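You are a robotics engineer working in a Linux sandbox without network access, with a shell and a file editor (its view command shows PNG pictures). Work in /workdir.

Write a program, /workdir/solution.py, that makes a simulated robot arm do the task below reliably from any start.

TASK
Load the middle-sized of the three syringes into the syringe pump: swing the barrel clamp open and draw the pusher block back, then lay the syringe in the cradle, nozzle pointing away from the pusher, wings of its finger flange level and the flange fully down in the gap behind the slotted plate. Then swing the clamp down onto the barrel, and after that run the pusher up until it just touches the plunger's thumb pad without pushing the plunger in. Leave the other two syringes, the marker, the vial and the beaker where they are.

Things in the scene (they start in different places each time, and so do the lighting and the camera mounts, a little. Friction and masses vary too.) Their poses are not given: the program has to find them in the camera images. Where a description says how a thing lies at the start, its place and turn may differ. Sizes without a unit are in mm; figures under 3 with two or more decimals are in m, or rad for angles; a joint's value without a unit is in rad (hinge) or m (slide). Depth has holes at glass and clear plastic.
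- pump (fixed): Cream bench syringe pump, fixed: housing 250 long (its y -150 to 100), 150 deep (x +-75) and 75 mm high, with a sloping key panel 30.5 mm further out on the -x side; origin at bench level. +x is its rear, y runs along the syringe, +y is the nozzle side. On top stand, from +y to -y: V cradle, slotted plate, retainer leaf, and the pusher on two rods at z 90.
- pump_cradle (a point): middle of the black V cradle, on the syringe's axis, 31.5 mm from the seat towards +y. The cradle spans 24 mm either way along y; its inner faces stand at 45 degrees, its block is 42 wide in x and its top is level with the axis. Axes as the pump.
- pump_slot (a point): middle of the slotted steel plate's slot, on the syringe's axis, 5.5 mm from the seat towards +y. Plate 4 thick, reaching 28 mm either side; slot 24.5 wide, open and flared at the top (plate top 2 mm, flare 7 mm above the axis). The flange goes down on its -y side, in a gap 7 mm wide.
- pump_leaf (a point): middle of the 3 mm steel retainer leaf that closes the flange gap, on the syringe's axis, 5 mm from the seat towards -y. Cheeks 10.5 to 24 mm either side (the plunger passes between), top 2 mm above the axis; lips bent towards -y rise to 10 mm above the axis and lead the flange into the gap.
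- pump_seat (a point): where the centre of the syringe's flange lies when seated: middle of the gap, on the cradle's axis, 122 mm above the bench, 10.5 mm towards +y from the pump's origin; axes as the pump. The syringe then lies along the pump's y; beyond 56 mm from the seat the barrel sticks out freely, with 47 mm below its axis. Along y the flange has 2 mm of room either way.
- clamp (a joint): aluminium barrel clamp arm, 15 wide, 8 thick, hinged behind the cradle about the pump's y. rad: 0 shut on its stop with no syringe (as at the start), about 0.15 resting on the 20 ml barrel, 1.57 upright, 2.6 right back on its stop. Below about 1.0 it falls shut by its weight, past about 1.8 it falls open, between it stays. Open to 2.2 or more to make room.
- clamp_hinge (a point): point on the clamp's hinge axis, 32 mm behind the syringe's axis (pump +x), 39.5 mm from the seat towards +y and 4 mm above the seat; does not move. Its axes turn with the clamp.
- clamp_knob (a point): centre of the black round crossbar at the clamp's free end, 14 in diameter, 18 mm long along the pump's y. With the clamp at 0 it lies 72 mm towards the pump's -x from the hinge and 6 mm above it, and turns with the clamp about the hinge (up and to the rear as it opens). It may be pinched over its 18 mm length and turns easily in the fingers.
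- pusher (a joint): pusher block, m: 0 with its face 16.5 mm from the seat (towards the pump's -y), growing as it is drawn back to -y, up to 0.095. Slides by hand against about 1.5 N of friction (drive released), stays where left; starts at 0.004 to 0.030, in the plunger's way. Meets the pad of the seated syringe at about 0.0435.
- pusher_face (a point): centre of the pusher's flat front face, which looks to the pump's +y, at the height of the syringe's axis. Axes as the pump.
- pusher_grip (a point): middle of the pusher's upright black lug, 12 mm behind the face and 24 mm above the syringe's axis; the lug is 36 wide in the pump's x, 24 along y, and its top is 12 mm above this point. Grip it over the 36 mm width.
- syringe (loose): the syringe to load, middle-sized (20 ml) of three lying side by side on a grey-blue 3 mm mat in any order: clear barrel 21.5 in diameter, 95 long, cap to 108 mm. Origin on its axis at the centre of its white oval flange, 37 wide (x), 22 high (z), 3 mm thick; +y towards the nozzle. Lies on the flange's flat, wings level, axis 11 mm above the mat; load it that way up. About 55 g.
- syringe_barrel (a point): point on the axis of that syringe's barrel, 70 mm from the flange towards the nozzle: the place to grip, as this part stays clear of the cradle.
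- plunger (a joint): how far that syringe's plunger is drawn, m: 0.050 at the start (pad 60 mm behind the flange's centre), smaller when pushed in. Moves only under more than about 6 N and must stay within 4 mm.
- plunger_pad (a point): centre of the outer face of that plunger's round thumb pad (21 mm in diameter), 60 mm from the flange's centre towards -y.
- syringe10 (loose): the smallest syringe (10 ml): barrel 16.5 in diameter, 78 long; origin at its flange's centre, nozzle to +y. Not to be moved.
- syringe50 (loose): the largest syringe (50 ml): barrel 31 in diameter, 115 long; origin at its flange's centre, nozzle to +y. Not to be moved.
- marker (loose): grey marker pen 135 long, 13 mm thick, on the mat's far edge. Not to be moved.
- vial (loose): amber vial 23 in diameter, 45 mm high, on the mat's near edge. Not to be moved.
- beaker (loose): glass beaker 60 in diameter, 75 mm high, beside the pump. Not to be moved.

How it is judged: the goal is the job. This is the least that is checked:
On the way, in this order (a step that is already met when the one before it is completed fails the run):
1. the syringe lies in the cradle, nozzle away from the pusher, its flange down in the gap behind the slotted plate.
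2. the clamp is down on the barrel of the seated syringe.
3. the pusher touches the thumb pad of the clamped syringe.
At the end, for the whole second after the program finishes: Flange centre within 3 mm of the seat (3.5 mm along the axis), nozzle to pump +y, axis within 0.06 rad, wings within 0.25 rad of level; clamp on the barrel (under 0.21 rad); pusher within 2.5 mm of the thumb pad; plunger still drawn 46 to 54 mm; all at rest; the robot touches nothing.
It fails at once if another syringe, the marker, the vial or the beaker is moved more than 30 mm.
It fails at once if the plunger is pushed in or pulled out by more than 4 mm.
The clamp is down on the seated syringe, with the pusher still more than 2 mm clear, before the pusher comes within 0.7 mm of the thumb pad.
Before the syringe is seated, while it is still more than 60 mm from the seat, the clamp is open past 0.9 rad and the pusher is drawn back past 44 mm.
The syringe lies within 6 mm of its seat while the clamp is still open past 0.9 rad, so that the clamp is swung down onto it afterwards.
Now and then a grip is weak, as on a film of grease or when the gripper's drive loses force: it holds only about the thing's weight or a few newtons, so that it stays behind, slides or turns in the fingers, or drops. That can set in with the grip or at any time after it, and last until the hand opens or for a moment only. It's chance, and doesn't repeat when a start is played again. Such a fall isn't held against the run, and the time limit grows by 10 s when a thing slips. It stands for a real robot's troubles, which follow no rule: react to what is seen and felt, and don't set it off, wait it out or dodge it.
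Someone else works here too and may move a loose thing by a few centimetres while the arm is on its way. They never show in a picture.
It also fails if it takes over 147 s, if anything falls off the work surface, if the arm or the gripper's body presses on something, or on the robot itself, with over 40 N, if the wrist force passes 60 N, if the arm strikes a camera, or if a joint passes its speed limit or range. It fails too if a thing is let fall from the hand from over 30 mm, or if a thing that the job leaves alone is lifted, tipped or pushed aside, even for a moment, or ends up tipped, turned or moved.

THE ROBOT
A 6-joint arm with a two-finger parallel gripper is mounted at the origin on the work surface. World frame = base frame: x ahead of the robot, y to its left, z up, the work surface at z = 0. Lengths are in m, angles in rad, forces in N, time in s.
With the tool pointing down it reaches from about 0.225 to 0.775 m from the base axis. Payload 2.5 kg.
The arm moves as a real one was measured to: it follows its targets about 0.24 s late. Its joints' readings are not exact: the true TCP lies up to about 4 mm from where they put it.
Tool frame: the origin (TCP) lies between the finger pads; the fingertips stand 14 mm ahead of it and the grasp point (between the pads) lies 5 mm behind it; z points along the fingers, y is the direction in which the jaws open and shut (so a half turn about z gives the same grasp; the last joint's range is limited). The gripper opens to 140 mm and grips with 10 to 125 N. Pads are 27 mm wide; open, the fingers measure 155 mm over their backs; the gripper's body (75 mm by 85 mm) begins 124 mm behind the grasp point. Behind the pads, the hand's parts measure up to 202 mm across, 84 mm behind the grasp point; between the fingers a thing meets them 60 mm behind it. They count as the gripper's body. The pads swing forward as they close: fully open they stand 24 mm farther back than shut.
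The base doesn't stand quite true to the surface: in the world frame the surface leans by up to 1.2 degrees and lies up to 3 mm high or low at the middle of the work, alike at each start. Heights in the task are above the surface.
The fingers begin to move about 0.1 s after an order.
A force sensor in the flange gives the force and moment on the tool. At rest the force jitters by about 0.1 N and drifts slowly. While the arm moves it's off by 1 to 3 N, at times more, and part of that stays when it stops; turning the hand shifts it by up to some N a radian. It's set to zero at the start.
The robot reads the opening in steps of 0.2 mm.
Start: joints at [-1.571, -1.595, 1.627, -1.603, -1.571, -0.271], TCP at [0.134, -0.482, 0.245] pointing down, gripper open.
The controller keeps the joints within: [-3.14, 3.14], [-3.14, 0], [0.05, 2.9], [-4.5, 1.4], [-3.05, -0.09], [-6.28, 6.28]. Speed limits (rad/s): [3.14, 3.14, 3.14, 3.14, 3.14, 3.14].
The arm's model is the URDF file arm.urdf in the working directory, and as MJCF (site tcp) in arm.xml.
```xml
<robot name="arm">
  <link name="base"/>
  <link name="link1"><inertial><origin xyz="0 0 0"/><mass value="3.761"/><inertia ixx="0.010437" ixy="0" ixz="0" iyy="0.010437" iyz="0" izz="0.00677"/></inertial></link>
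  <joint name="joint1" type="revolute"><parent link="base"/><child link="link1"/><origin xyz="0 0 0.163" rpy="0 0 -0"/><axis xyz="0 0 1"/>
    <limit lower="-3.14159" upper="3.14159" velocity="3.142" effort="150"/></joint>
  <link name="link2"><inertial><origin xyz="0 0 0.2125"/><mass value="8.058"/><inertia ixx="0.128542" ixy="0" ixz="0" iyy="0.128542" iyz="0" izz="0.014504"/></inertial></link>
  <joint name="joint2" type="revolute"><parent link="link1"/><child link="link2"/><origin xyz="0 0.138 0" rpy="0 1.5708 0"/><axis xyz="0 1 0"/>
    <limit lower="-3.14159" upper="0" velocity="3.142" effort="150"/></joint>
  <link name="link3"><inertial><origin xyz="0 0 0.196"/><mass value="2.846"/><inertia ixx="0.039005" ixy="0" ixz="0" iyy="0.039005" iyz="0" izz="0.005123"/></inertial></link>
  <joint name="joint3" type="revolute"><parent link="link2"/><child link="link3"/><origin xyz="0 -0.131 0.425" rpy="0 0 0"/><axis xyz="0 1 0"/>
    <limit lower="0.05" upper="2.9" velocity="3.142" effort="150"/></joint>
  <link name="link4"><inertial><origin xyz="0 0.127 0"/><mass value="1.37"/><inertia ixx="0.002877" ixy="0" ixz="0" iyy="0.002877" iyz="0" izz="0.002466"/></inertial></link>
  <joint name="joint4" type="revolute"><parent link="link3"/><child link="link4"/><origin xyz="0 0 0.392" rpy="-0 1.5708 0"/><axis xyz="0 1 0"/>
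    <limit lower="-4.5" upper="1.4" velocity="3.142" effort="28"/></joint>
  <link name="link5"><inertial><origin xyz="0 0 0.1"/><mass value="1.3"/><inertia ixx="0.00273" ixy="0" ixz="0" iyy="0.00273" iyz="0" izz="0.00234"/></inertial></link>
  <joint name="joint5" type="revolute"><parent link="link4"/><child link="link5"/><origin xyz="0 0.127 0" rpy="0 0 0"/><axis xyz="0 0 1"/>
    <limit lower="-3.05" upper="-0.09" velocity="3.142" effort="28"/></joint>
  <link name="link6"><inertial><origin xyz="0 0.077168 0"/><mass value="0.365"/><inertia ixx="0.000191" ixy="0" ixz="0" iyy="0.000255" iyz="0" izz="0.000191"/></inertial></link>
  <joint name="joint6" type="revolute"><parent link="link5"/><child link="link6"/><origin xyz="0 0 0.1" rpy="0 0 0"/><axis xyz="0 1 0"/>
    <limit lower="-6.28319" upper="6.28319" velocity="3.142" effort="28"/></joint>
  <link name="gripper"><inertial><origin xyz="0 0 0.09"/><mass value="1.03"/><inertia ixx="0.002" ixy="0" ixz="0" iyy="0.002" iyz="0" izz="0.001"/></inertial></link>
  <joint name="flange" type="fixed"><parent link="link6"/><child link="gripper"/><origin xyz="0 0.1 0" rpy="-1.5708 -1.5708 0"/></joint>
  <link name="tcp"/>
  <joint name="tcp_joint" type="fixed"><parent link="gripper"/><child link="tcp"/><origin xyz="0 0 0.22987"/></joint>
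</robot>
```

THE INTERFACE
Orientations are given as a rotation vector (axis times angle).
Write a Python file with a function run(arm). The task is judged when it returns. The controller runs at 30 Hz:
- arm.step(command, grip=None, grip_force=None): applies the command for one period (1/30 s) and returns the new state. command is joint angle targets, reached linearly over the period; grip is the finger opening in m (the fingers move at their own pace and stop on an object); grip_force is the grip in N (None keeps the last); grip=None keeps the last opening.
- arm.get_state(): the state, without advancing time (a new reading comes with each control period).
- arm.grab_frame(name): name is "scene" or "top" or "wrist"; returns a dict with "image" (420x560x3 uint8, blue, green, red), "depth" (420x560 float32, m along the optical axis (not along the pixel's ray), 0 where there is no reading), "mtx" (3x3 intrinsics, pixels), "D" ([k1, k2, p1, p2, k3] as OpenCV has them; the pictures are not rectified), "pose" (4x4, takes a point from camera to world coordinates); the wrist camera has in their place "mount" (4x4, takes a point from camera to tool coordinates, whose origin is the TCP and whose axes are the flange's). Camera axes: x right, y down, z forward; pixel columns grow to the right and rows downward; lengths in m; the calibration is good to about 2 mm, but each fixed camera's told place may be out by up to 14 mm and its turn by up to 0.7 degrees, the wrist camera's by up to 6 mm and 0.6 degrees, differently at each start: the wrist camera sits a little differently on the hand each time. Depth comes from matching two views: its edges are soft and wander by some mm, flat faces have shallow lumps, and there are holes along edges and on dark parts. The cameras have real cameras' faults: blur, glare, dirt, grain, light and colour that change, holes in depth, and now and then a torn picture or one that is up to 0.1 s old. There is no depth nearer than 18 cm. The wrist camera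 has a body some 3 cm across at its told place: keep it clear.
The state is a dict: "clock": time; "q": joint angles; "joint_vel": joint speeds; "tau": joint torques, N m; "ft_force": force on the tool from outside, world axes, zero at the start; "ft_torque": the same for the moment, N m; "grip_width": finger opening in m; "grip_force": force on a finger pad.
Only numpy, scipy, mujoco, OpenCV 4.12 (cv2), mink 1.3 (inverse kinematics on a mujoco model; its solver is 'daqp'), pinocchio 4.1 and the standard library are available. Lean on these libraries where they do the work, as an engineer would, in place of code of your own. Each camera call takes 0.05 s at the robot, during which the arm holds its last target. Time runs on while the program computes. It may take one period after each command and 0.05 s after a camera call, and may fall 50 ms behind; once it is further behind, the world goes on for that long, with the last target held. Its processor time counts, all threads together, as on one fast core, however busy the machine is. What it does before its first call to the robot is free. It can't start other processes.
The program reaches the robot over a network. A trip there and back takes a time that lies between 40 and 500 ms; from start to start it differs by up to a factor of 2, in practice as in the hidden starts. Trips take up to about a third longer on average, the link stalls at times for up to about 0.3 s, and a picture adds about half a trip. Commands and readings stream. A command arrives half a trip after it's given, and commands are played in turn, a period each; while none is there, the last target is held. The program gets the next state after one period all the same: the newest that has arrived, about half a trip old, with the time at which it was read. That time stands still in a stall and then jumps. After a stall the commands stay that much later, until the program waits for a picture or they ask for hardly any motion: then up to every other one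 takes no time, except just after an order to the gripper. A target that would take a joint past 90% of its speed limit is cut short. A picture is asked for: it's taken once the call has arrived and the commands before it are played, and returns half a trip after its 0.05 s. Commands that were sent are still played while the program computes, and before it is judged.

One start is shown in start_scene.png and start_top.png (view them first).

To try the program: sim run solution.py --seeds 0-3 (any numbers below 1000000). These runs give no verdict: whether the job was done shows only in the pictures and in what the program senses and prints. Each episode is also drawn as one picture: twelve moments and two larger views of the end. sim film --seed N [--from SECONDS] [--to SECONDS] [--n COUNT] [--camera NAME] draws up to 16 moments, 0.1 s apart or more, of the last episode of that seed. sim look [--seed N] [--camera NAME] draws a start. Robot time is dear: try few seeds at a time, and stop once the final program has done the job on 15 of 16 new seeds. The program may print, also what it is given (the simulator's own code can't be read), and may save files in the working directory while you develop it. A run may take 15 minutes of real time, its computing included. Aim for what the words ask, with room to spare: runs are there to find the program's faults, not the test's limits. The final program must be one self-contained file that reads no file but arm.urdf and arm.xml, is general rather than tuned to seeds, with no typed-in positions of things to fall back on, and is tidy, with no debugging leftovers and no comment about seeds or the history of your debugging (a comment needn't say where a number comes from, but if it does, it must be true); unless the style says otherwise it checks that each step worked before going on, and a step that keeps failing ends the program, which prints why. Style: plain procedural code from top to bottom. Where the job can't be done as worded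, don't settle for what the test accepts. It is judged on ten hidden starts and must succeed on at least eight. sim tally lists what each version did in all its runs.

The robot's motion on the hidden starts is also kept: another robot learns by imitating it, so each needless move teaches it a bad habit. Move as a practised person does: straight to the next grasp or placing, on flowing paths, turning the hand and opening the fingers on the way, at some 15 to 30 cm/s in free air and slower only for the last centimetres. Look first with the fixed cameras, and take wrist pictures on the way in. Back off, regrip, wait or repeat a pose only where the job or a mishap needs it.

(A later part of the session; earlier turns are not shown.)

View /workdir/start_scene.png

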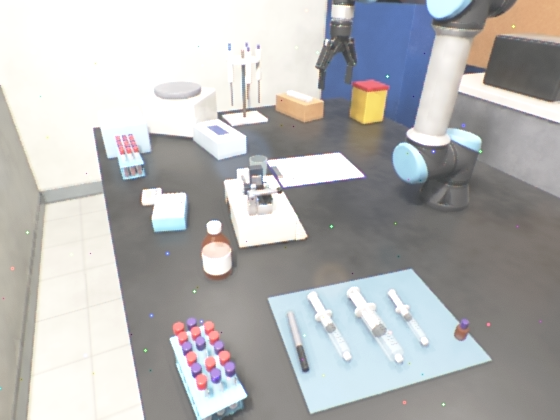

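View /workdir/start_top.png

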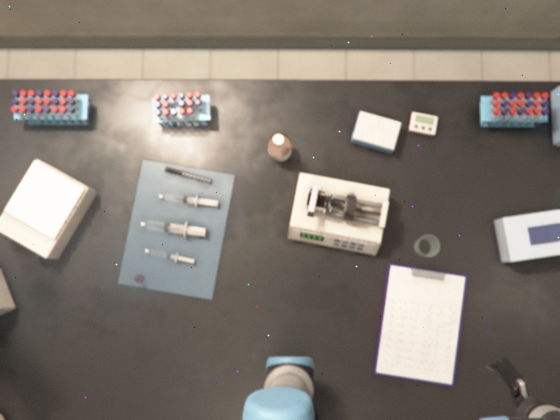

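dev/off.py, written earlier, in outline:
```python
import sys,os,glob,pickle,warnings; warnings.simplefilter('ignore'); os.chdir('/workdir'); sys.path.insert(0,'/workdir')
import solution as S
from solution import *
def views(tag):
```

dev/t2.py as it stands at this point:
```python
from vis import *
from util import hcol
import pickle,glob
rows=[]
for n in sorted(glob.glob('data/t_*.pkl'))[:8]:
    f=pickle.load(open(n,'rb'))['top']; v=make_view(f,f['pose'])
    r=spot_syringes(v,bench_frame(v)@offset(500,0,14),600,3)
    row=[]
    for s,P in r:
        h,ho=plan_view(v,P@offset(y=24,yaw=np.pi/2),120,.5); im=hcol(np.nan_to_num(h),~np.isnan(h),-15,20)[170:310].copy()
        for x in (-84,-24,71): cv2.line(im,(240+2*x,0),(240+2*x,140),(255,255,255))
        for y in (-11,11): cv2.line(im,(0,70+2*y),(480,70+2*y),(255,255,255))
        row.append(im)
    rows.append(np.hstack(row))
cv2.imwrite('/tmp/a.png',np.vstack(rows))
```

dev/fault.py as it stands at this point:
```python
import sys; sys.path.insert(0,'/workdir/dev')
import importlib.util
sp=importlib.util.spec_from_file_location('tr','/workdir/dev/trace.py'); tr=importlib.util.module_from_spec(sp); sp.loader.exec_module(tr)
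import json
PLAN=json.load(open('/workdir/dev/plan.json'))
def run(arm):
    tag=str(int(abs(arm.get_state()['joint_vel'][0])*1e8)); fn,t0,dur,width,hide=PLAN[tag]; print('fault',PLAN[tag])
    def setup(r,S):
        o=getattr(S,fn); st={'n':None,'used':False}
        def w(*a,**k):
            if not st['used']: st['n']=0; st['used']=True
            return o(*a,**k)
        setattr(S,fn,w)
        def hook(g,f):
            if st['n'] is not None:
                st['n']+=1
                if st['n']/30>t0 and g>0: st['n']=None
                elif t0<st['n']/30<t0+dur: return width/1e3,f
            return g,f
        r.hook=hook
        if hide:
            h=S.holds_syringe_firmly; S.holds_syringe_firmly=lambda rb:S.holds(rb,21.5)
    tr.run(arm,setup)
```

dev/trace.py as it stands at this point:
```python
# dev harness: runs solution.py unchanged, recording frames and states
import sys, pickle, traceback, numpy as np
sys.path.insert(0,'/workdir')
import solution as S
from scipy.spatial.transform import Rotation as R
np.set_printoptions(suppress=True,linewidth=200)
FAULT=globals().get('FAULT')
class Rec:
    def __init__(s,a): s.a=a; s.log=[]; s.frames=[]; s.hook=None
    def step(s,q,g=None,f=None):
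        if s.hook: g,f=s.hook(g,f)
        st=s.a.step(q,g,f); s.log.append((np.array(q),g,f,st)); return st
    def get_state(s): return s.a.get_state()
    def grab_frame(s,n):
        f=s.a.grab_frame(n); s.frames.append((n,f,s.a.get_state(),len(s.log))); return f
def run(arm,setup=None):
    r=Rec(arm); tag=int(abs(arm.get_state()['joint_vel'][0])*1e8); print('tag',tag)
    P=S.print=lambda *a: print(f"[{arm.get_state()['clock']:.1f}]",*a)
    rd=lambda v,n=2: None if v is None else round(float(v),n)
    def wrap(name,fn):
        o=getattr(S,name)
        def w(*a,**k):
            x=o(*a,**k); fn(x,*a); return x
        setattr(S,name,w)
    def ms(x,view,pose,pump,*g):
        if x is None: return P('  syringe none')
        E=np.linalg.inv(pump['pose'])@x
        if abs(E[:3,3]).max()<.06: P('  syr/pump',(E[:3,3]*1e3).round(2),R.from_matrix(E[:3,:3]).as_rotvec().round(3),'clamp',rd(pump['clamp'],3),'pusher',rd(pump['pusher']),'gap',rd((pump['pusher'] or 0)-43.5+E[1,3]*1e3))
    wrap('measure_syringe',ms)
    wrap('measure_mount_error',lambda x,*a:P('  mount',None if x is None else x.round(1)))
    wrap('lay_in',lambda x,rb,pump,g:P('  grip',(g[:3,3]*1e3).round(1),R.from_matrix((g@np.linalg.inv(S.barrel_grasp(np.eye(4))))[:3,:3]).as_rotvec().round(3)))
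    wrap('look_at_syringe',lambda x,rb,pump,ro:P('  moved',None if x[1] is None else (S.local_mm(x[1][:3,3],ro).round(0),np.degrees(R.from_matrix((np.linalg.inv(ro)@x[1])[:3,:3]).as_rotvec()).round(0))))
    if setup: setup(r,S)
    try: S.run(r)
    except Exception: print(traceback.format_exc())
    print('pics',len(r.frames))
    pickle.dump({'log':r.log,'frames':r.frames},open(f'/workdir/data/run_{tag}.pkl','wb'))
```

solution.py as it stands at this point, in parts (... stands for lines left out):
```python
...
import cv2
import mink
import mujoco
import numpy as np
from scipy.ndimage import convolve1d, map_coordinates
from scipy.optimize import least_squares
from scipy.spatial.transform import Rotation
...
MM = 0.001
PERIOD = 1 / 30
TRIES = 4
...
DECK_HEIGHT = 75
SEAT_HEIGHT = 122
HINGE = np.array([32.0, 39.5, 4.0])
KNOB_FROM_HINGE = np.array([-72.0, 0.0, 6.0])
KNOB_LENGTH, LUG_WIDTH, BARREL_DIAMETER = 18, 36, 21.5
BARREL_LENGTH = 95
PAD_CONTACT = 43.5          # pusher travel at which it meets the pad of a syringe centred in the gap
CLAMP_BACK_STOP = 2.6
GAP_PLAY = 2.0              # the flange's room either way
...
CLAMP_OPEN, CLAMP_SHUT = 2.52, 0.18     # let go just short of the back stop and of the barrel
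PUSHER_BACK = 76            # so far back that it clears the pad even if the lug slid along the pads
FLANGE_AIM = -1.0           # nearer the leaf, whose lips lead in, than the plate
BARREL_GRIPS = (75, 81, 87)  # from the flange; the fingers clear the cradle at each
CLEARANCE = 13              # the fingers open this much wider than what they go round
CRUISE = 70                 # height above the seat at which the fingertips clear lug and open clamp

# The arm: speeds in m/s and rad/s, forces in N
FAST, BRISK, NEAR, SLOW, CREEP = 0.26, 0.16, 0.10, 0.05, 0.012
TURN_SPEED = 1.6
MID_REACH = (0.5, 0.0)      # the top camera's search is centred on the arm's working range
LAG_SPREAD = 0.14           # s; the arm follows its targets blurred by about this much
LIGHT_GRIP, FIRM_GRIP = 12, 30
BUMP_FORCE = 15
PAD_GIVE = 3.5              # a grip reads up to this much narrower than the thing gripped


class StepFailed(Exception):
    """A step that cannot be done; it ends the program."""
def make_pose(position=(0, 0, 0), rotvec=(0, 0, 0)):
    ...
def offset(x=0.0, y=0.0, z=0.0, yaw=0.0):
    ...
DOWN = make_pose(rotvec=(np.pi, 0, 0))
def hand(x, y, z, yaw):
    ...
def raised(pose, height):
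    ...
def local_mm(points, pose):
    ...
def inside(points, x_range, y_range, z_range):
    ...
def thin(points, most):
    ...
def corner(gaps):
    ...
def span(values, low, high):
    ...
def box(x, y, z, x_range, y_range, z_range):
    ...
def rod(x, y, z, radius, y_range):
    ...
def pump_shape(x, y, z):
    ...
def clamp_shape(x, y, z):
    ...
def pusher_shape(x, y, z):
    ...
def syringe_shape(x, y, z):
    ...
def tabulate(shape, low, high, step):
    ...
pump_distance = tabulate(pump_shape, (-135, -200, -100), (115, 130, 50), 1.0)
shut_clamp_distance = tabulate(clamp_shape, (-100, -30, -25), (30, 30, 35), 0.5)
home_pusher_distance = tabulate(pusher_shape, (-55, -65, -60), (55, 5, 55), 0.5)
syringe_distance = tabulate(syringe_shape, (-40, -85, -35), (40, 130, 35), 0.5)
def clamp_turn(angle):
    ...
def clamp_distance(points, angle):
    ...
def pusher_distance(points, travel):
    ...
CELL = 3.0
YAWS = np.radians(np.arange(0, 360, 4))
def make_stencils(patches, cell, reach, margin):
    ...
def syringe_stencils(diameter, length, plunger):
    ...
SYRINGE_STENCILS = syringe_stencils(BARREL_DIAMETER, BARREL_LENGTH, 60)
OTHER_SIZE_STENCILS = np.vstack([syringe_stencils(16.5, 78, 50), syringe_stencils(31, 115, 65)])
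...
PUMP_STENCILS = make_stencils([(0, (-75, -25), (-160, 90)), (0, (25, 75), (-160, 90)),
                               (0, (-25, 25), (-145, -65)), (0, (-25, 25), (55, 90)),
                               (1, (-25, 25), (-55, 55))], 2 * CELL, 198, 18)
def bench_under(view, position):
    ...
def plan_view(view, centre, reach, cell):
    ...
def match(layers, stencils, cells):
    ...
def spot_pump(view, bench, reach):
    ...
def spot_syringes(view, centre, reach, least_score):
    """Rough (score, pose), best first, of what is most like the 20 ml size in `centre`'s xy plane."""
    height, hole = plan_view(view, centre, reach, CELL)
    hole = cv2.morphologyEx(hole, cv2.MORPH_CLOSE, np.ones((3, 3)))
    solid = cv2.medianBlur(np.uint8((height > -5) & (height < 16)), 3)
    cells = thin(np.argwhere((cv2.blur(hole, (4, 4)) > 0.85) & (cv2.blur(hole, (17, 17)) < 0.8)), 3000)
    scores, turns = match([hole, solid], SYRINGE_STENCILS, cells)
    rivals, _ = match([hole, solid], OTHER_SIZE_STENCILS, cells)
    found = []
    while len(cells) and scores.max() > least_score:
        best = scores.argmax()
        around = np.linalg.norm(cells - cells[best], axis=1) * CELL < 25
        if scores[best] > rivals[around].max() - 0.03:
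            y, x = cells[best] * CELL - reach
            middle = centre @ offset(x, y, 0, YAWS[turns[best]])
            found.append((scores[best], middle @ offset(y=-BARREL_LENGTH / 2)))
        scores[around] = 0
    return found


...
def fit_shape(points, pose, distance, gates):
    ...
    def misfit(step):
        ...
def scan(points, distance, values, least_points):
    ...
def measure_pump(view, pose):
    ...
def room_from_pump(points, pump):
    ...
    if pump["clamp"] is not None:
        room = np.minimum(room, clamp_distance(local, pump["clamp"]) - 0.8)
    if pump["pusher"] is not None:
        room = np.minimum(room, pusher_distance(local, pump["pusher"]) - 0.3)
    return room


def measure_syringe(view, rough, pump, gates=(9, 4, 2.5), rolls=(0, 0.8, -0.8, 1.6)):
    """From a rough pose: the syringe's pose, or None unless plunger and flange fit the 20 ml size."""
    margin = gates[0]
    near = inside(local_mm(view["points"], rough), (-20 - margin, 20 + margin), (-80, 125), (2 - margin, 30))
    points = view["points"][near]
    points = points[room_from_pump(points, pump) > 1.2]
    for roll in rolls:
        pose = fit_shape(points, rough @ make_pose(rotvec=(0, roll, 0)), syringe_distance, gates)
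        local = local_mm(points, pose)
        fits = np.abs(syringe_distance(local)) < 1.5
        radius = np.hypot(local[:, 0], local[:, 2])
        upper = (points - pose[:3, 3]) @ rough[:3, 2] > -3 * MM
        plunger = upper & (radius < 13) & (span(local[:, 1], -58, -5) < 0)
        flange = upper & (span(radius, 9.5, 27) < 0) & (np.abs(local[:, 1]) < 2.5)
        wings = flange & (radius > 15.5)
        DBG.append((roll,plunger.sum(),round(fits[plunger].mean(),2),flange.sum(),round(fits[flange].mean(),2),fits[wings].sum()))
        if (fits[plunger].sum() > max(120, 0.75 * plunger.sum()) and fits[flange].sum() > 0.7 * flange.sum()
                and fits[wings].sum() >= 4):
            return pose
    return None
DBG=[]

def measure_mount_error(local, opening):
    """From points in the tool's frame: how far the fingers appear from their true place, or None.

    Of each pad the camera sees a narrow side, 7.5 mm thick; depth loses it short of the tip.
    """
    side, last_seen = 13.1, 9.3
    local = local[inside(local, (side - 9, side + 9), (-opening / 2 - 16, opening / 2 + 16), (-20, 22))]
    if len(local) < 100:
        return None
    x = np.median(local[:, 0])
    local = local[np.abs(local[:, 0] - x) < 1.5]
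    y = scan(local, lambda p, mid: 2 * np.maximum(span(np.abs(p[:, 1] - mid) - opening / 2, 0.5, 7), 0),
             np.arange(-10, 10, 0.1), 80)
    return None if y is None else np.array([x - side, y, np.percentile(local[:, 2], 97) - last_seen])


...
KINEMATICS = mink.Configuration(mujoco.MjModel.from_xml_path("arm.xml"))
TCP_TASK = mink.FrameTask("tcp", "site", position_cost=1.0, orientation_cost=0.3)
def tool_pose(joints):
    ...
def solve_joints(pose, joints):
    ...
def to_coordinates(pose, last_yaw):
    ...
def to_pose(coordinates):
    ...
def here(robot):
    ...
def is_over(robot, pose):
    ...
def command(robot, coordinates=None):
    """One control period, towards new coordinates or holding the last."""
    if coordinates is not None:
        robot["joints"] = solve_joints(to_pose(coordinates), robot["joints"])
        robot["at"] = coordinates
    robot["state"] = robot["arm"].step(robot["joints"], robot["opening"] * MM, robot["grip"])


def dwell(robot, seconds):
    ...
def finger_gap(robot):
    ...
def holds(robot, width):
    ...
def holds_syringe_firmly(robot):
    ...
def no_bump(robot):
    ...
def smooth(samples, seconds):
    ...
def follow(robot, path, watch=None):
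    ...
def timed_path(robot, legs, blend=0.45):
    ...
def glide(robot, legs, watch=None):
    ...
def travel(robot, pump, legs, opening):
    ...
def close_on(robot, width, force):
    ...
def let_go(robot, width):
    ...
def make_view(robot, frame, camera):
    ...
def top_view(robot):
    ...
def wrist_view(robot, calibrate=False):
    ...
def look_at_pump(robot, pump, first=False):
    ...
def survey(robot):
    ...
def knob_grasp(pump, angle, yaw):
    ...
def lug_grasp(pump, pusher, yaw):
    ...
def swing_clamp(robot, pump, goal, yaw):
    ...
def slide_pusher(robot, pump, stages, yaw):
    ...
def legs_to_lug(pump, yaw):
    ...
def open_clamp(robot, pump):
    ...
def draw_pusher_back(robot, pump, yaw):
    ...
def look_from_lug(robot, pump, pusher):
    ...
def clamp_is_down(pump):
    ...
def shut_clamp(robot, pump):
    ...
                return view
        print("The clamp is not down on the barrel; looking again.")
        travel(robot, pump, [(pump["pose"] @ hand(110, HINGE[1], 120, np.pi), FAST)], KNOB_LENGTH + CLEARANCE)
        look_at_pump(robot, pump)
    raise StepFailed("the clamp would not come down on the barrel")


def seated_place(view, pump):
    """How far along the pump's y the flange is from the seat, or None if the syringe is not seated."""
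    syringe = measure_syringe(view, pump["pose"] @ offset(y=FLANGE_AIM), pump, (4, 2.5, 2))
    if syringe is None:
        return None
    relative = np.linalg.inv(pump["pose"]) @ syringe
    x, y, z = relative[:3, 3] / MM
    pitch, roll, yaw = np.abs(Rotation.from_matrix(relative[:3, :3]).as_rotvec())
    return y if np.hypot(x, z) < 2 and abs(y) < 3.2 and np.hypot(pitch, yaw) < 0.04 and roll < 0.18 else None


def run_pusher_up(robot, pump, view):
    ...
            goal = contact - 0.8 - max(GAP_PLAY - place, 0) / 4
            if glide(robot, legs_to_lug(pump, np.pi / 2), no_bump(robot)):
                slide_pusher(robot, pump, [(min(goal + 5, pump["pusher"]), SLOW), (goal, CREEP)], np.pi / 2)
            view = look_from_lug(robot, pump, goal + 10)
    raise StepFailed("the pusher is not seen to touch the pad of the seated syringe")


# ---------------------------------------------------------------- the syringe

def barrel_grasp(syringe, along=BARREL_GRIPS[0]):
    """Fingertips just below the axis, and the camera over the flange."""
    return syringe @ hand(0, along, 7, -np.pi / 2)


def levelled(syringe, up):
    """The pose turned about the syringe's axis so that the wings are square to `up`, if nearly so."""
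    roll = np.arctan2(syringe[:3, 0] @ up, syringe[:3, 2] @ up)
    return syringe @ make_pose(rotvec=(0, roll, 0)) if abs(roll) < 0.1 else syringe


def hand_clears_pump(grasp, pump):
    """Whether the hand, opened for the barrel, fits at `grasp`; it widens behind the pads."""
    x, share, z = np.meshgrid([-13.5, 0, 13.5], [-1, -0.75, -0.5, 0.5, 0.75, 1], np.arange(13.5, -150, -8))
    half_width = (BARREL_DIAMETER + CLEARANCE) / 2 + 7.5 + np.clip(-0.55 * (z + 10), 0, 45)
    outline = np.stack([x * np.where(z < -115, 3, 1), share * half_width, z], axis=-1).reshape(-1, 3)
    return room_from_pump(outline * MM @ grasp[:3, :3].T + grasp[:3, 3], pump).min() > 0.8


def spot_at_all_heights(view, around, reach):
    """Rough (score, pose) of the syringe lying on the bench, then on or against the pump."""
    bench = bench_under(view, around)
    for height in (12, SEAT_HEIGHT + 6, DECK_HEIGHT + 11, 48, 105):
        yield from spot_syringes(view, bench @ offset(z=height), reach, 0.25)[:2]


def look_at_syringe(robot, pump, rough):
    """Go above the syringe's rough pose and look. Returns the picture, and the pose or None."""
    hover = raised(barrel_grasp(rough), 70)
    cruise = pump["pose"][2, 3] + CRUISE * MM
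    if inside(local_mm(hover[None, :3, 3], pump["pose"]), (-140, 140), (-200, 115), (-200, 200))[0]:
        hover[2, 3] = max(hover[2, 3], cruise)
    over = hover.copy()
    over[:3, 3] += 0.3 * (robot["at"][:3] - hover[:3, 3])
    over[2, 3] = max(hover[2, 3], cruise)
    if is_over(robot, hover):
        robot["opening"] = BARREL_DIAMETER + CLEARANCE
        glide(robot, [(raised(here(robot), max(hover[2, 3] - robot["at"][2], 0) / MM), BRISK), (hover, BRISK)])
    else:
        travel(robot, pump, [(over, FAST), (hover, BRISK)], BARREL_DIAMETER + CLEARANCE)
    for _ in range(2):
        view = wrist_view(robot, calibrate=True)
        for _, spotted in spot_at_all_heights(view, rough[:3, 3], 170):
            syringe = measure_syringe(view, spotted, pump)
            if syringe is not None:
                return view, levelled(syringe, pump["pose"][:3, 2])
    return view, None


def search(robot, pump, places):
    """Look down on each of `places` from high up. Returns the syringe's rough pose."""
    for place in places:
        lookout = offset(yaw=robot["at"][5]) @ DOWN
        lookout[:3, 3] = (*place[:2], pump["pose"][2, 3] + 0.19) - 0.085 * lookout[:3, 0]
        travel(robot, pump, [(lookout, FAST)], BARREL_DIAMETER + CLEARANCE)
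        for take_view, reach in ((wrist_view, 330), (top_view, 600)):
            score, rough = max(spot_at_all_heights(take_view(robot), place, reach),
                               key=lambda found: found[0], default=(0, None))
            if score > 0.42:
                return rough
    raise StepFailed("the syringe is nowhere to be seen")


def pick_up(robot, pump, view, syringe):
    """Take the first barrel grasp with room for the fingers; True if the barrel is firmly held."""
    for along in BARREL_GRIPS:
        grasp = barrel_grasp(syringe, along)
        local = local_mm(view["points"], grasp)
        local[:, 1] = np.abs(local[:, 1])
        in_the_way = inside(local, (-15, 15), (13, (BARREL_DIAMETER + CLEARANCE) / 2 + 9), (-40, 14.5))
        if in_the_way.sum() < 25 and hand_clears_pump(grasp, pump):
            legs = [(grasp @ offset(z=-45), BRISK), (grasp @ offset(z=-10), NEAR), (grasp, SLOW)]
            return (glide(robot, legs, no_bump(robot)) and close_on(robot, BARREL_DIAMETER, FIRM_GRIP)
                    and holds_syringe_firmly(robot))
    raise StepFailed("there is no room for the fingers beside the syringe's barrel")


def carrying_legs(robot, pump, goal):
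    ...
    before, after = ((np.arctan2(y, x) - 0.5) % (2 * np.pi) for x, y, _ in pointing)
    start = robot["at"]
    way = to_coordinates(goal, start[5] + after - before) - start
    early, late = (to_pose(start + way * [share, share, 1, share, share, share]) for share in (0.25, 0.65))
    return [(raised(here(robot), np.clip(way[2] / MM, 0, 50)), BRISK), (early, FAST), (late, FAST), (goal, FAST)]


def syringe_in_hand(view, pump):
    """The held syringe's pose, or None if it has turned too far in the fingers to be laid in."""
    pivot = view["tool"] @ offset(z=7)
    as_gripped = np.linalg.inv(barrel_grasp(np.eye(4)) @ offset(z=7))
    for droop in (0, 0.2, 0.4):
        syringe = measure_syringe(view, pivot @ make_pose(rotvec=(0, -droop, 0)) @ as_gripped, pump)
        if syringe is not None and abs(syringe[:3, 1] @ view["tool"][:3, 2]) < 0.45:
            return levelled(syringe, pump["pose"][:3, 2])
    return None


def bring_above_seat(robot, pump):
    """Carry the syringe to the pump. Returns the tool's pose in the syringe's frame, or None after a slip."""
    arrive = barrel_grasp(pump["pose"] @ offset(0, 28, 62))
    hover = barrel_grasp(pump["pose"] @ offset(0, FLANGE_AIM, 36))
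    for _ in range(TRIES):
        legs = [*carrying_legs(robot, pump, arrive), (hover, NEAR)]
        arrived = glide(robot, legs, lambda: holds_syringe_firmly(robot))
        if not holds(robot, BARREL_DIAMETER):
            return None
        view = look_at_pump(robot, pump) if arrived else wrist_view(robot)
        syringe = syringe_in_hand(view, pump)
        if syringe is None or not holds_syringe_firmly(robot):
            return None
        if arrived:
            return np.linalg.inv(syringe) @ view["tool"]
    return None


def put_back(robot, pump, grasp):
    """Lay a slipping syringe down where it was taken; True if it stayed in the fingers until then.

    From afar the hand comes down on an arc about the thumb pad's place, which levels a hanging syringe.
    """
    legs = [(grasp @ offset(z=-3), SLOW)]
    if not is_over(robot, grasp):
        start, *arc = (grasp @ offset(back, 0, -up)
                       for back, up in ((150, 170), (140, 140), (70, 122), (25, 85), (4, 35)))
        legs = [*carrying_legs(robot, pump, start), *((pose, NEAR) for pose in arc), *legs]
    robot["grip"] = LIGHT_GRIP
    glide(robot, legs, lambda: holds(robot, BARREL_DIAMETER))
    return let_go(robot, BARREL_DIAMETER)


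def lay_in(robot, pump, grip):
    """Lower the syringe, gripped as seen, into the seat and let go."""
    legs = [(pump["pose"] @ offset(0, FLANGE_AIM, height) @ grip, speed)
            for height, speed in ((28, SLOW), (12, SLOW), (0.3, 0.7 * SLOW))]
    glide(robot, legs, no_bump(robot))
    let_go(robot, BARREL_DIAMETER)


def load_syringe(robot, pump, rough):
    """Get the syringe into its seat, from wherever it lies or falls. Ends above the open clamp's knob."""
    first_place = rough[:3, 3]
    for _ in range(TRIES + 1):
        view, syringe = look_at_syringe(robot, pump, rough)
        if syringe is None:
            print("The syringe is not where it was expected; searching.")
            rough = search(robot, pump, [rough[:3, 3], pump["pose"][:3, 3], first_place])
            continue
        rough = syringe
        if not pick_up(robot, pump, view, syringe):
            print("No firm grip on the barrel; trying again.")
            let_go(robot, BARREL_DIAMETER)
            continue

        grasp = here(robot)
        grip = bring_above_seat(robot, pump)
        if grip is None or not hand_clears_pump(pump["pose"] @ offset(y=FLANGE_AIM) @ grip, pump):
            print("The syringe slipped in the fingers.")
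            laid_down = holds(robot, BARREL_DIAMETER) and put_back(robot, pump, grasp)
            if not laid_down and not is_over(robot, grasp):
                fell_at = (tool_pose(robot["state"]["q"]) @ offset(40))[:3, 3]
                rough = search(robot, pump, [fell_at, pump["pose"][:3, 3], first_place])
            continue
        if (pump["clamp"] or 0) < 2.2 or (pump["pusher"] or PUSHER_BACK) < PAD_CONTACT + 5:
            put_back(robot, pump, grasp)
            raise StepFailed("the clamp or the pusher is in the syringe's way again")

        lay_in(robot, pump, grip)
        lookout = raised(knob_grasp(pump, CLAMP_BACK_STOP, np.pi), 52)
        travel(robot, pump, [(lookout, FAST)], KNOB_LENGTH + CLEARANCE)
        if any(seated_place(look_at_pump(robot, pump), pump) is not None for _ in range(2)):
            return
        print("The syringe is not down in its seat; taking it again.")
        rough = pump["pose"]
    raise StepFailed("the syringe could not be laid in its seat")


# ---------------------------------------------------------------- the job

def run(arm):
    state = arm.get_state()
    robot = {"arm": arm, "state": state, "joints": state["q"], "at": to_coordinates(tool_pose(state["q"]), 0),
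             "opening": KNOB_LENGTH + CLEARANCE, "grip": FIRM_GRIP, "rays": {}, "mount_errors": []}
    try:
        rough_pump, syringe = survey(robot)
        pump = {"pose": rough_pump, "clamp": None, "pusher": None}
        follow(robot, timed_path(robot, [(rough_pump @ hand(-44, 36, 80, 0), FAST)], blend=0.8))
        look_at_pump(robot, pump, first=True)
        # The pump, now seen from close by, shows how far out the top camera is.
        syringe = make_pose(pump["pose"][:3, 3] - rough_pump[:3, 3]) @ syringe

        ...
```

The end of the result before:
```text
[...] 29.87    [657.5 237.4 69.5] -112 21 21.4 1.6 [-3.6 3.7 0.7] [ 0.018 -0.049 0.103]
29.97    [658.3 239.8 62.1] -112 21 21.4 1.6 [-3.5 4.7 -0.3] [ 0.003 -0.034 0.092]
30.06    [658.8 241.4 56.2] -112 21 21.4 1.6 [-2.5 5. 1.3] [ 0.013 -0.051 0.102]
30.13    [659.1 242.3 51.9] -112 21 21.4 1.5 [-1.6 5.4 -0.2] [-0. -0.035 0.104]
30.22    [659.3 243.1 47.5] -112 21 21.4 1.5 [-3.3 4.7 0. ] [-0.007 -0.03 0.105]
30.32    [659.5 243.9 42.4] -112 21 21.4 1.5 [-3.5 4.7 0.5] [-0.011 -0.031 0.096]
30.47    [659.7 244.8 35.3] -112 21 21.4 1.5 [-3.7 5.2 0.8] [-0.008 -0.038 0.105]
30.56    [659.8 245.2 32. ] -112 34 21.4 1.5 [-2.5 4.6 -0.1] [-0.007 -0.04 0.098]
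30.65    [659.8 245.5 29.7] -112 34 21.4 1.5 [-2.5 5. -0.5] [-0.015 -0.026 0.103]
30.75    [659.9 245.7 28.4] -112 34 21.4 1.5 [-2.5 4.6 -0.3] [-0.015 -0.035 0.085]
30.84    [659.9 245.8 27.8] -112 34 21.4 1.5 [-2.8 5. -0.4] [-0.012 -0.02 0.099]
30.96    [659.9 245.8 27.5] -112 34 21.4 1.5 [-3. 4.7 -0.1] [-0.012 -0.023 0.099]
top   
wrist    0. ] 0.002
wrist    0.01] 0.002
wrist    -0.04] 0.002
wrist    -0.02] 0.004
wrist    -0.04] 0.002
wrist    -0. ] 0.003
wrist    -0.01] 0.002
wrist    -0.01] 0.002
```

```bash
cd /workdir; python3 - <<'E'
s=open('solution.py').read()
def rep(a,b):
    global s
    assert s.count(a)==1,(s.count(a),a); s=s.replace(a,b)
def between(a,b,new):
    global s
    i=s.index(a); j=s.index(b); s=s[:i]+new+s[j:]
between('def measure_syringe','def measure_mount_error','''def measure_syringe(view, rough, pump, gates=(9, 4, 2.5)):
    """From a rough pose: the syringe's pose, or None unless plunger and flange fit the 20 ml size."""
    margin = gates[0]
    near = inside(local_mm(view["points"], rough), (-20 - margin, 20 + margin), (-80, 125), (2 - margin, 30))
    points = view["points"][near]
    points = points[room_from_pump(points, pump) > 1.2]
    if len(points) < 150:
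        return None
    on_bench = local_mm(rough[:3, 3], pump["pose"])[2] < 30 - SEAT_HEIGHT
    for roll in (0,) if on_bench else (0, 0.8, -0.8, 1.6):
        pose = fit_shape(points, rough @ make_pose(rotvec=(0, roll, 0)), syringe_distance, gates)
        local = local_mm(points[(points - pose[:3, 3]) @ rough[:3, 2] > -3 * MM], pose)
        fits = np.abs(syringe_distance(local)) < 1.5
        radius = np.hypot(local[:, 0], local[:, 2])
        plunger = (radius < 13) & (span(local[:, 1], -58, -5) < 0)
        flange = (span(radius, 9.5, 27) < 0) & (np.abs(local[:, 1]) < 2.5)
        wings = flange & (radius > 15.5)
        if (fits[plunger].sum() > max(120, 0.75 * plunger.sum()) and fits[flange].sum() > 0.7 * flange.sum()
                and fits[wings].sum() > max(3, 0.08 * flange.sum())):
            return pose
    return None


def measure_plunger_shift(view, syringe):
    """How far the thumb pad is nearer the flange than at the start; 0 if within the measuring error."""
    local = local_mm(view["points"], syringe)
    local = local[inside(local, (-12, 12), (-68, -48), (-3, 13))]
    off_ribs = (np.abs(local[:, [0, 2]]).min(axis=1) > 2.5) | (np.hypot(local[:, 0], local[:, 2]) > 9.3)
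    shift = scan(local[off_ribs], lambda p, by: rod(*p.T, 10.5, (by - 60, by - 57)), np.arange(-7, 7, 0.1), 10)
    return shift if shift is not None and abs(shift) > 1.2 else 0.0


''')
rep('''    solid = cv2.medianBlur(''','''    hole -= cv2.morphologyEx(hole, cv2.MORPH_OPEN, np.ones((15, 15)))      # what the hand hides
    solid = cv2.medianBlur(''')
rep("rivals[around].max() - 0.03","rivals[around].max() - 0.05")
rep("LIGHT_GRIP, FIRM_GRIP = 12, 30","LIGHT_GRIP, FIRM_GRIP = 12, 20")
rep('''robot["opening"] * MM, robot["grip"])
''','''robot["opening"] * MM, robot["grip"])
    if robot["opening"] == 0 and holds(robot, BARREL_DIAMETER):
        robot["last_holding"] = robot["state"]["q"]
''')
between('def seated_place','# ---------------------------------------------------------------- the syringe','''def seated_syringe(view, pump):
    """The syringe's pose if it is seen to lie level in the cradle with its flange down, else None."""
    syringe = measure_syringe(view, pump["pose"] @ offset(y=FLANGE_AIM), pump, (4, 2.5, 2))
    if syringe is None:
        return None
    relative = np.linalg.inv(pump["pose"]) @ syringe
    x, y, z = relative[:3, 3] / MM
    pitch, roll, yaw = np.abs(Rotation.from_matrix(relative[:3, :3]).as_rotvec())
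    seated = np.hypot(x, z) < 2 and abs(y) < 3.2 and np.hypot(pitch, yaw) < 0.04 and roll < 0.18
    return syringe if seated else None


def run_pusher_up(robot, pump, view):
    """Close the gap that `view` shows between pusher and pad, and look again on the way out."""
    for tries_left in range(TRIES, -1, -1):
        syringe = seated_syringe(view, pump)
        if syringe is None or pump["pusher"] is None:
            view = look_at_pump(robot, pump)
            continue
        place, shift = local_mm(syringe[:3, 3], pump["pose"])[1], measure_plunger_shift(view, syringe)
        contact = PAD_CONTACT - place - shift
        if pump["pusher"] < contact + 0.2:
            if shift:
                print(f"Note: the plunger has been moved {shift:+.1f} mm towards the nozzle.")
            return
        if tries_left:
            # The arm's give takes up the first of this, and the flange's play in its gap the rest.
            goal = contact - 0.8 - max(GAP_PLAY - place, 0) / 4
            if glide(robot, legs_to_lug(pump, np.pi / 2), no_bump(robot)):
                slide_pusher(robot, pump, [(min(goal + 5, pump["pusher"]), SLOW), (goal, CREEP)], np.pi / 2)
            view = look_from_lug(robot, pump, goal + 10)
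    raise StepFailed("the pusher is not seen to touch the pad of the seated syringe")


''')
between('def levelled','def hand_clears_pump','''def levelled(syringe, up, within=np.pi):
    """The pose turned about the syringe's axis to set the wings square to `up`, if `within` that turn."""
    roll = np.arctan2(syringe[:3, 0] @ up, syringe[:3, 2] @ up)
    return syringe @ make_pose(rotvec=(0, roll, 0)) if abs(roll) <= within else syringe


''')
between('def spot_at_all_heights','def look_at_syringe','''def find_syringe(view, pump, around, reach):
    """The syringe's levelled pose near the point `around`: on the bench, on or against the pump, or None."""
    bench = bench_under(view, around)
    for height in (12, SEAT_HEIGHT + 6, DECK_HEIGHT + 11, 48, 105):
        for _, rough in spot_syringes(view, bench @ offset(z=height), reach, 0.22)[:3]:
            syringe = measure_syringe(view, rough, pump)
            if syringe is not None:
                return levelled(syringe, pump["pose"][:3, 2])
    return None


''')
between('''    for _ in range(2):
        view = wrist_view(robot, calibrate=True)''','def pick_up','''    for _ in range(2):
        view = wrist_view(robot, calibrate=True)
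        syringe = find_syringe(view, pump, rough[:3, 3], 170)
        if syringe is not None:
            break
    return view, syringe


def search(robot, pump, places):
    """Look down on each of `places` from high up, with both cameras. Returns the syringe's rough pose."""
    for place in places:
        lookout = offset(yaw=robot["at"][5]) @ DOWN
        lookout[:3, 3] = (*place[:2], pump["pose"][2, 3] + 0.19) - 0.085 * lookout[:3, 0]
        travel(robot, pump, [(lookout, FAST)], BARREL_DIAMETER + CLEARANCE)
        syringe = find_syringe(wrist_view(robot), pump, place, 330)
        if syringe is not None:
            return syringe
        view = top_view(robot)
        for _, rough in spot_syringes(view, bench_under(view, MID_REACH) @ offset(z=12), 600, 0.5):
            return rough
    raise StepFailed("the syringe is nowhere to be seen")


''')
between('def syringe_in_hand','def bring_above_seat','''def grip_as_seen(view, pump):
    """The tool's pose in the held syringe's frame, or None if it has turned too far in the fingers."""
    usual = barrel_grasp(np.eye(4))
    for droop in (0, 0.2, 0.4):
        turned = offset(z=7) @ make_pose(rotvec=(0, droop, 0)) @ offset(z=-7)
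        syringe = measure_syringe(view, view["tool"] @ np.linalg.inv(usual @ turned), pump)
        if syringe is not None:
            grip = np.linalg.inv(levelled(syringe, -view["tool"][:3, 2], within=0.08)) @ view["tool"]
            return grip if Rotation.from_matrix(usual[:3, :3].T @ grip[:3, :3]).magnitude() < 0.45 else None
    return None


''')
between('def bring_above_seat','def lay_in','''def bring_above_seat(robot, pump):
    """Carry the syringe to the pump. Returns the grip as seen there, or None after a slip."""
    arrive = barrel_grasp(pump["pose"] @ offset(0, 28, 62))
    hover = barrel_grasp(pump["pose"] @ offset(0, FLANGE_AIM, 36))
    for _ in range(TRIES):
        legs = [*carrying_legs(robot, pump, arrive), (hover, NEAR)]
        arrived = glide(robot, legs, lambda: holds_syringe_firmly(robot))
        if not holds(robot, BARREL_DIAMETER):
            return None
        grip = grip_as_seen(look_at_pump(robot, pump) if arrived else wrist_view(robot), pump)
        if grip is None and arrived and holds(robot, BARREL_DIAMETER):
            grip = grip_as_seen(look_at_pump(robot, pump), pump)
        if grip is None or not holds(robot, BARREL_DIAMETER):
            return None
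        if arrived:
            return grip if hand_clears_pump(pump["pose"] @ offset(y=FLANGE_AIM) @ grip, pump) else None
        if not holds_syringe_firmly(robot):
            return None
    return None


def put_back(robot, pump, grasp):
    """Lay a slipping syringe down at `grasp` on the mat; True if it stayed in the fingers until then.

    From afar it may hang from the fingers. The hand then comes in tilted and on a flat slope, so that
    the thumb pad trails over the mat and the syringe levels out without a push on its plunger.
    """
    legs = [(grasp @ offset(z=-3), SLOW)]
    if not is_over(robot, grasp):
        slope = ((185, 170, 0.8), (175, 138, 0.8), (110, 116, 0.75), (35, 87, 0.2), (4, 35, 0), (0, 9, 0))
        start, *rest = (grasp @ offset(back, 0, -up) @ make_pose(rotvec=(0, tilt, 0)) for back, up, tilt in slope)
        legs = [*carrying_legs(robot, pump, start), *((pose, NEAR) for pose in rest)]
    robot["grip"] = LIGHT_GRIP
    glide(robot, legs, lambda: holds(robot, BARREL_DIAMETER))
    return let_go(robot, BARREL_DIAMETER)


''')
rep('''    legs = [(pump["pose"] @ offset(0, FLANGE_AIM, height)''','''    # Should it fall now, fingers that can shut no further pass beside it and do not press on it.
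    robot["opening"] = BARREL_DIAMETER - 1.2
    legs = [(pump["pose"] @ offset(0, FLANGE_AIM, height)''')
between('def load_syringe','# ---------------------------------------------------------------- the job','''def load_syringe(robot, pump, rough):
    """Get the syringe into its seat, from wherever it lies or falls. Ends above the open clamp's knob."""
    other_places = [pump["pose"][:3, 3], rough[:3, 3]]
    mat_grasp = None
    for _ in range(TRIES + 1):
        view, syringe = look_at_syringe(robot, pump, rough)
        if syringe is None:
            print("The syringe is not where it was expected; searching.")
            rough = search(robot, pump, [rough[:3, 3], *other_places])
            continue
        rough = syringe
        if not pick_up(robot, pump, view, syringe):
            print("No firm grip on the barrel; trying again.")
            let_go(robot, BARREL_DIAMETER)
            continue
        grasp = here(robot)
        if mat_grasp is None:
            mat_grasp, mat_pose = grasp, syringe

        grip = bring_above_seat(robot, pump)
        if grip is None:
            print("The syringe slipped in the fingers.")
            if holds(robot, BARREL_DIAMETER) and put_back(robot, pump, mat_grasp):
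                rough = mat_pose
            elif not is_over(robot, grasp):
                fell_at = (tool_pose(robot["last_holding"]) @ offset(x=50))[:3, 3]
                rough = search(robot, pump, [fell_at, *other_places])
            continue
        if (pump["clamp"] or CLAMP_BACK_STOP) < 2.2 or (pump["pusher"] or PUSHER_BACK) < PAD_CONTACT + 5:
            put_back(robot, pump, mat_grasp)
            raise StepFailed("the clamp or the pusher is in the syringe's way again")

        lay_in(robot, pump, grip)
        lookout = raised(knob_grasp(pump, CLAMP_BACK_STOP, np.pi), 52)
        travel(robot, pump, [(lookout, FAST)], KNOB_LENGTH + CLEARANCE)
        for _ in range(2):
            view = look_at_pump(robot, pump)
            if seated_syringe(view, pump) is not None:
                return
        print("The syringe is not down in its seat; taking it again.")
        rough = find_syringe(view, pump, pump["pose"][:3, 3], 250)
        if rough is None:
            rough = search(robot, pump, other_places)
    raise StepFailed("the syringe could not be laid in its seat")


''')
open('solution.py','w').write(s)
E
cat > dev/off2.py <<'E'
from off import *
import time
for n in sorted(glob.glob('data/t_*.pkl')):
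    f=pickle.load(open(n,'rb'))['top']; v=make_view(rb,f,f['pose']); print([round(float(a),2) for a,b in spot_syringes(v,bench_under(v,MID_REACH)@offset(z=14),600,.3)],end=' ')
print()
for tag in (104439,56350,32218,123638,111288,156607):
    pump,V=views(tag)
    for v in (V[1:5] if tag==156607 else V[1:2]):
        t=time.time(); x=find_syringe(v,pump,(v['tool']@offset(85))[:3,3],330 if v is not V[1] else 170); print(tag,None if x is None else (x[:3,3]*1e3).round(1),round(time.time()-t,2))
    if tag!=156607: pump=measure_pump(V[-4],pump['pose']); print((grip_as_seen(V[-4],pump)[:3,3]*1e3).round(1))
E
cd dev; OMP_NUM_THREADS=1 python3 off2.py; cd ..
cat > dev/plan.json <<'E'
{"32218":["bring_above_seat",2.2,0.3,30,0],"156607":["bring_above_seat",2.1,0.3,30,0],"111288":["bring_above_seat",1.0,30,21.35,1],"142720":["lay_in",0.05,0.3,30,0]}
E
sed -i "s/if st\['n'\]\/30>t0 and g>0: st\['n'\]=None/if st['n']\/30>t0 and g>0.025: st['n']=None/" dev/fault.py
sed -i "s/if x is None: return P('  syringe none')/if x is None: return/; s/^    wrap('measure_mount_error'.*/    wrap('measure_plunger_shift',lambda x,*a:x and P('  SHIFT',x))/" dev/trace.py
sim run dev/fault.py --seeds 3,5,6,8
```

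```text
[0.72, 0.38, 0.33, 0.31, 0.3] [0.68, 0.37] [0.72, 0.38, 0.32] [0.72, 0.4, 0.3] [0.69, 0.37, 0.36, 0.31] [0.74, 0.36, 0.34, 0.33, 0.33] [0.75, 0.37] [0.68, 0.41, 0.31] [0.7, 0.36] [0.72, 0.43, 0.37, 0.36, 0.34] 
104439 [568.6 126.   15.5] 0.1
[ 0.  75.1  6.8]
56350 [414.5 390.2  19.6] 0.06
[ 0.2 75.7  6.7]
32218 [504.7 214.1  19.6] 0.07
[ 0.  74.7  7.3]
123638 [566.4 392.2  20.9] 0.11
[-0.  75.6  5.5]
111288 [631.4 176.6  17.3] 0.1
[ 0.4 74.8  7.2]
156607 [615.3 242.2  16.6] 0.08
156607 [472.9  56.5  13. ] 0.06
156607 None 0.18
156607 None 0.41
seed 3: ran (61.58 s, 1.61 s of it while the program computed)
  peaks (forces smoothed over 0.04 s; joint_speed as a share of its limit): {'wrist_N': 10.84, 'joint_speed': 0.49}
  printed:
    fault ['lay_in', 0.05, 0.3, 30, 0]
    tag 142720
    [19.3]   moved (array([-1.,  0.,  3.]), array([ 0.,  1., -1.]))
    [25.5]   syr/pump [ 0.44 -0.88 28.28] [ 0.076 -0.004  0.002] clamp 2.599 pusher 75.69 gap 31.31
    [27.3]   grip [ 0.5 75.9  8.9] [-0.075 -0.    -0.005]
    [30.6]   syr/pump [-0.23  7.85 12.89] [-0.257  0.035 -0.01 ] clamp 2.596 pusher 75.51 gap 39.86
    [32.1]   syr/pump [-0.08  4.93 13.43] [-0.255  0.015  0.002] clamp 2.595 pusher 75.69 gap 37.12
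    [32.1] The syringe is not down in its seat; taking it again.
    [32.2]   syr/pump [-0.09  7.58 12.8 ] [-0.252  0.028 -0.005] clamp 2.595 pusher 75.69 gap 39.76
    [35.3]   syr/pump [-0.44  6.66 11.89] [-0.247 -0.007 -0.015] clamp 2.595 pusher 75.69 gap 38.85
    [35.3]   moved (array([-0., -1., -1.]), array([ 0.,  0., -1.]))
    [40.5]   syr/pump [-0.04 -0.82 36.5 ] [-0.007 -0.005  0.001] clamp 2.598 pusher 75.67 gap 31.35
    [42.3]   grip [ 1.1 75.6  7.1] [-0.003 -0.    -0.004]
    [45.5]   syr/pump [ 0.38 -0.83  0.28] [-0.001 -0.029  0.001] clamp 2.598 pusher 75.4 gap 31.06
    [53.6]   syr/pump [ 0.18 -0.93  0.35] [ 0.    -0.009 -0.   ] clamp 0.146 pusher 75.3 gap 30.87
    [59.9]   syr/pump [ 0.22 -0.5   0.29] [-0.001  0.013 -0.005] clamp 0.147 pusher 43.72 gap -0.27
    [59.9] Done: the syringe is seated and clamped, and the pusher touches its pad.
    pics 11
seed 5: ran (69.93 s, 3.11 s of it while the program computed)
  peaks (forces smoothed over 0.04 s; joint_speed as a share of its limit): {'wrist_N': 18.73, 'joint_speed': 0.49}
  printed:
    fault ['bring_above_seat', 2.2, 0.3, 30, 0]
    tag 32218
    [20.1]   moved (array([ 3., -5.,  0.]), array([-0.,  0.,  0.]))
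    [26.7] The syringe slipped in the fingers.
    [42.3]   moved (array([-4.,  2., 12.]), array([-0.,  0.,  0.]))
    [48.2]   syr/pump [-0.67 -0.68 35.74] [ 0.003 -0.017 -0.004] clamp 2.597 pusher 75.7 gap 31.51
    [50.0]   grip [ 0.7 74.9  7.3] [-0.004  0.     0.001]
    [53.5]   syr/pump [ 0.18 -1.25  0.36] [-0.003 -0.026  0.003] clamp 2.596 pusher 75.89 gap 31.15
    [61.7]   syr/pump [ 0.03 -1.3   0.39] [-0.006  0.002  0.   ] clamp 0.141 pusher 75.72 gap 30.93
    [68.4]   syr/pump [ 0.21 -0.69  0.24] [-0.003  0.013  0.01 ] clamp 0.141 pusher 43.76 gap -0.44
    [68.4] Done: the syringe is seated and clamped, and the pusher touches its pad.
    pics 15
seed 6: ran (31.36 s, 0.6 s of it while the program computed)
  peaks (forces smoothed over 0.04 s; joint_speed as a share of its limit): {'wrist_N': 8.99, 'joint_speed': 0.51}
  printed:
    fault ['bring_above_seat', 2.1, 0.3, 30, 0]
    tag 156607
    [19.3]   moved (array([-5., -4.,  4.]), array([ 0.,  0., -3.]))
    [24.2] The syringe slipped in the fingers.
    [29.9]   moved (array([2., 1., 0.]), array([ 1., -0.,  0.]))
    [29.9] Stopped: there is no room for the fingers beside the syringe's barrel.
    pics 5
seed 8: ran (62.28 s, 1.73 s of it while the program computed)
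  peaks (forces smoothed over 0.04 s; joint_speed as a share of its limit): {'wrist_N': 13.07, 'joint_speed': 0.58}
  printed:
    fault ['bring_above_seat', 1.0, 30, 21.35, 1]
    tag 111288
    [19.7]   moved (array([ 0., -3.,  2.]), array([-0.,  0.,  2.]))
    [27.8] The syringe slipped in the fingers.
    [34.6]   moved (array([-1., -1.,  0.]), array([ 0.,  0., -0.]))
    [40.9]   syr/pump [ 0.22 -0.89 35.86] [ 0.004 -0.018 -0.006] clamp 2.597 pusher 76.73 gap 32.33
    [42.8]   grip [-0.5 75.2  6.9] [-0.004  0.     0.005]
    [46.1]   syr/pump [ 0.34 -0.5   0.43] [-0.002 -0.039  0.004] clamp 2.597 pusher 75.76 gap 31.76
    [54.2]   syr/pump [-0.16 -1.19  0.45] [-0.001 -0.025  0.011] clamp 0.149 pusher 76.11 gap 31.41
    [60.7]   syr/pump [ 0.28 -0.42  0.42] [-0.003 -0.029  0.001] clamp 0.147 pusher 43.58 gap -0.34
    [60.7] Done: the syringe is seated and clamped, and the pusher touches its pad.
    pics 10
seed 3 drawn, picture: /workdir/pics/film_39_3.png
seed 5 drawn, picture: /workdir/pics/film_39_5.png
seed 6 drawn, picture: /workdir/pics/film_39_6.png
seed 8 drawn, picture: /workdir/pics/film_39_8.png
4 run
```

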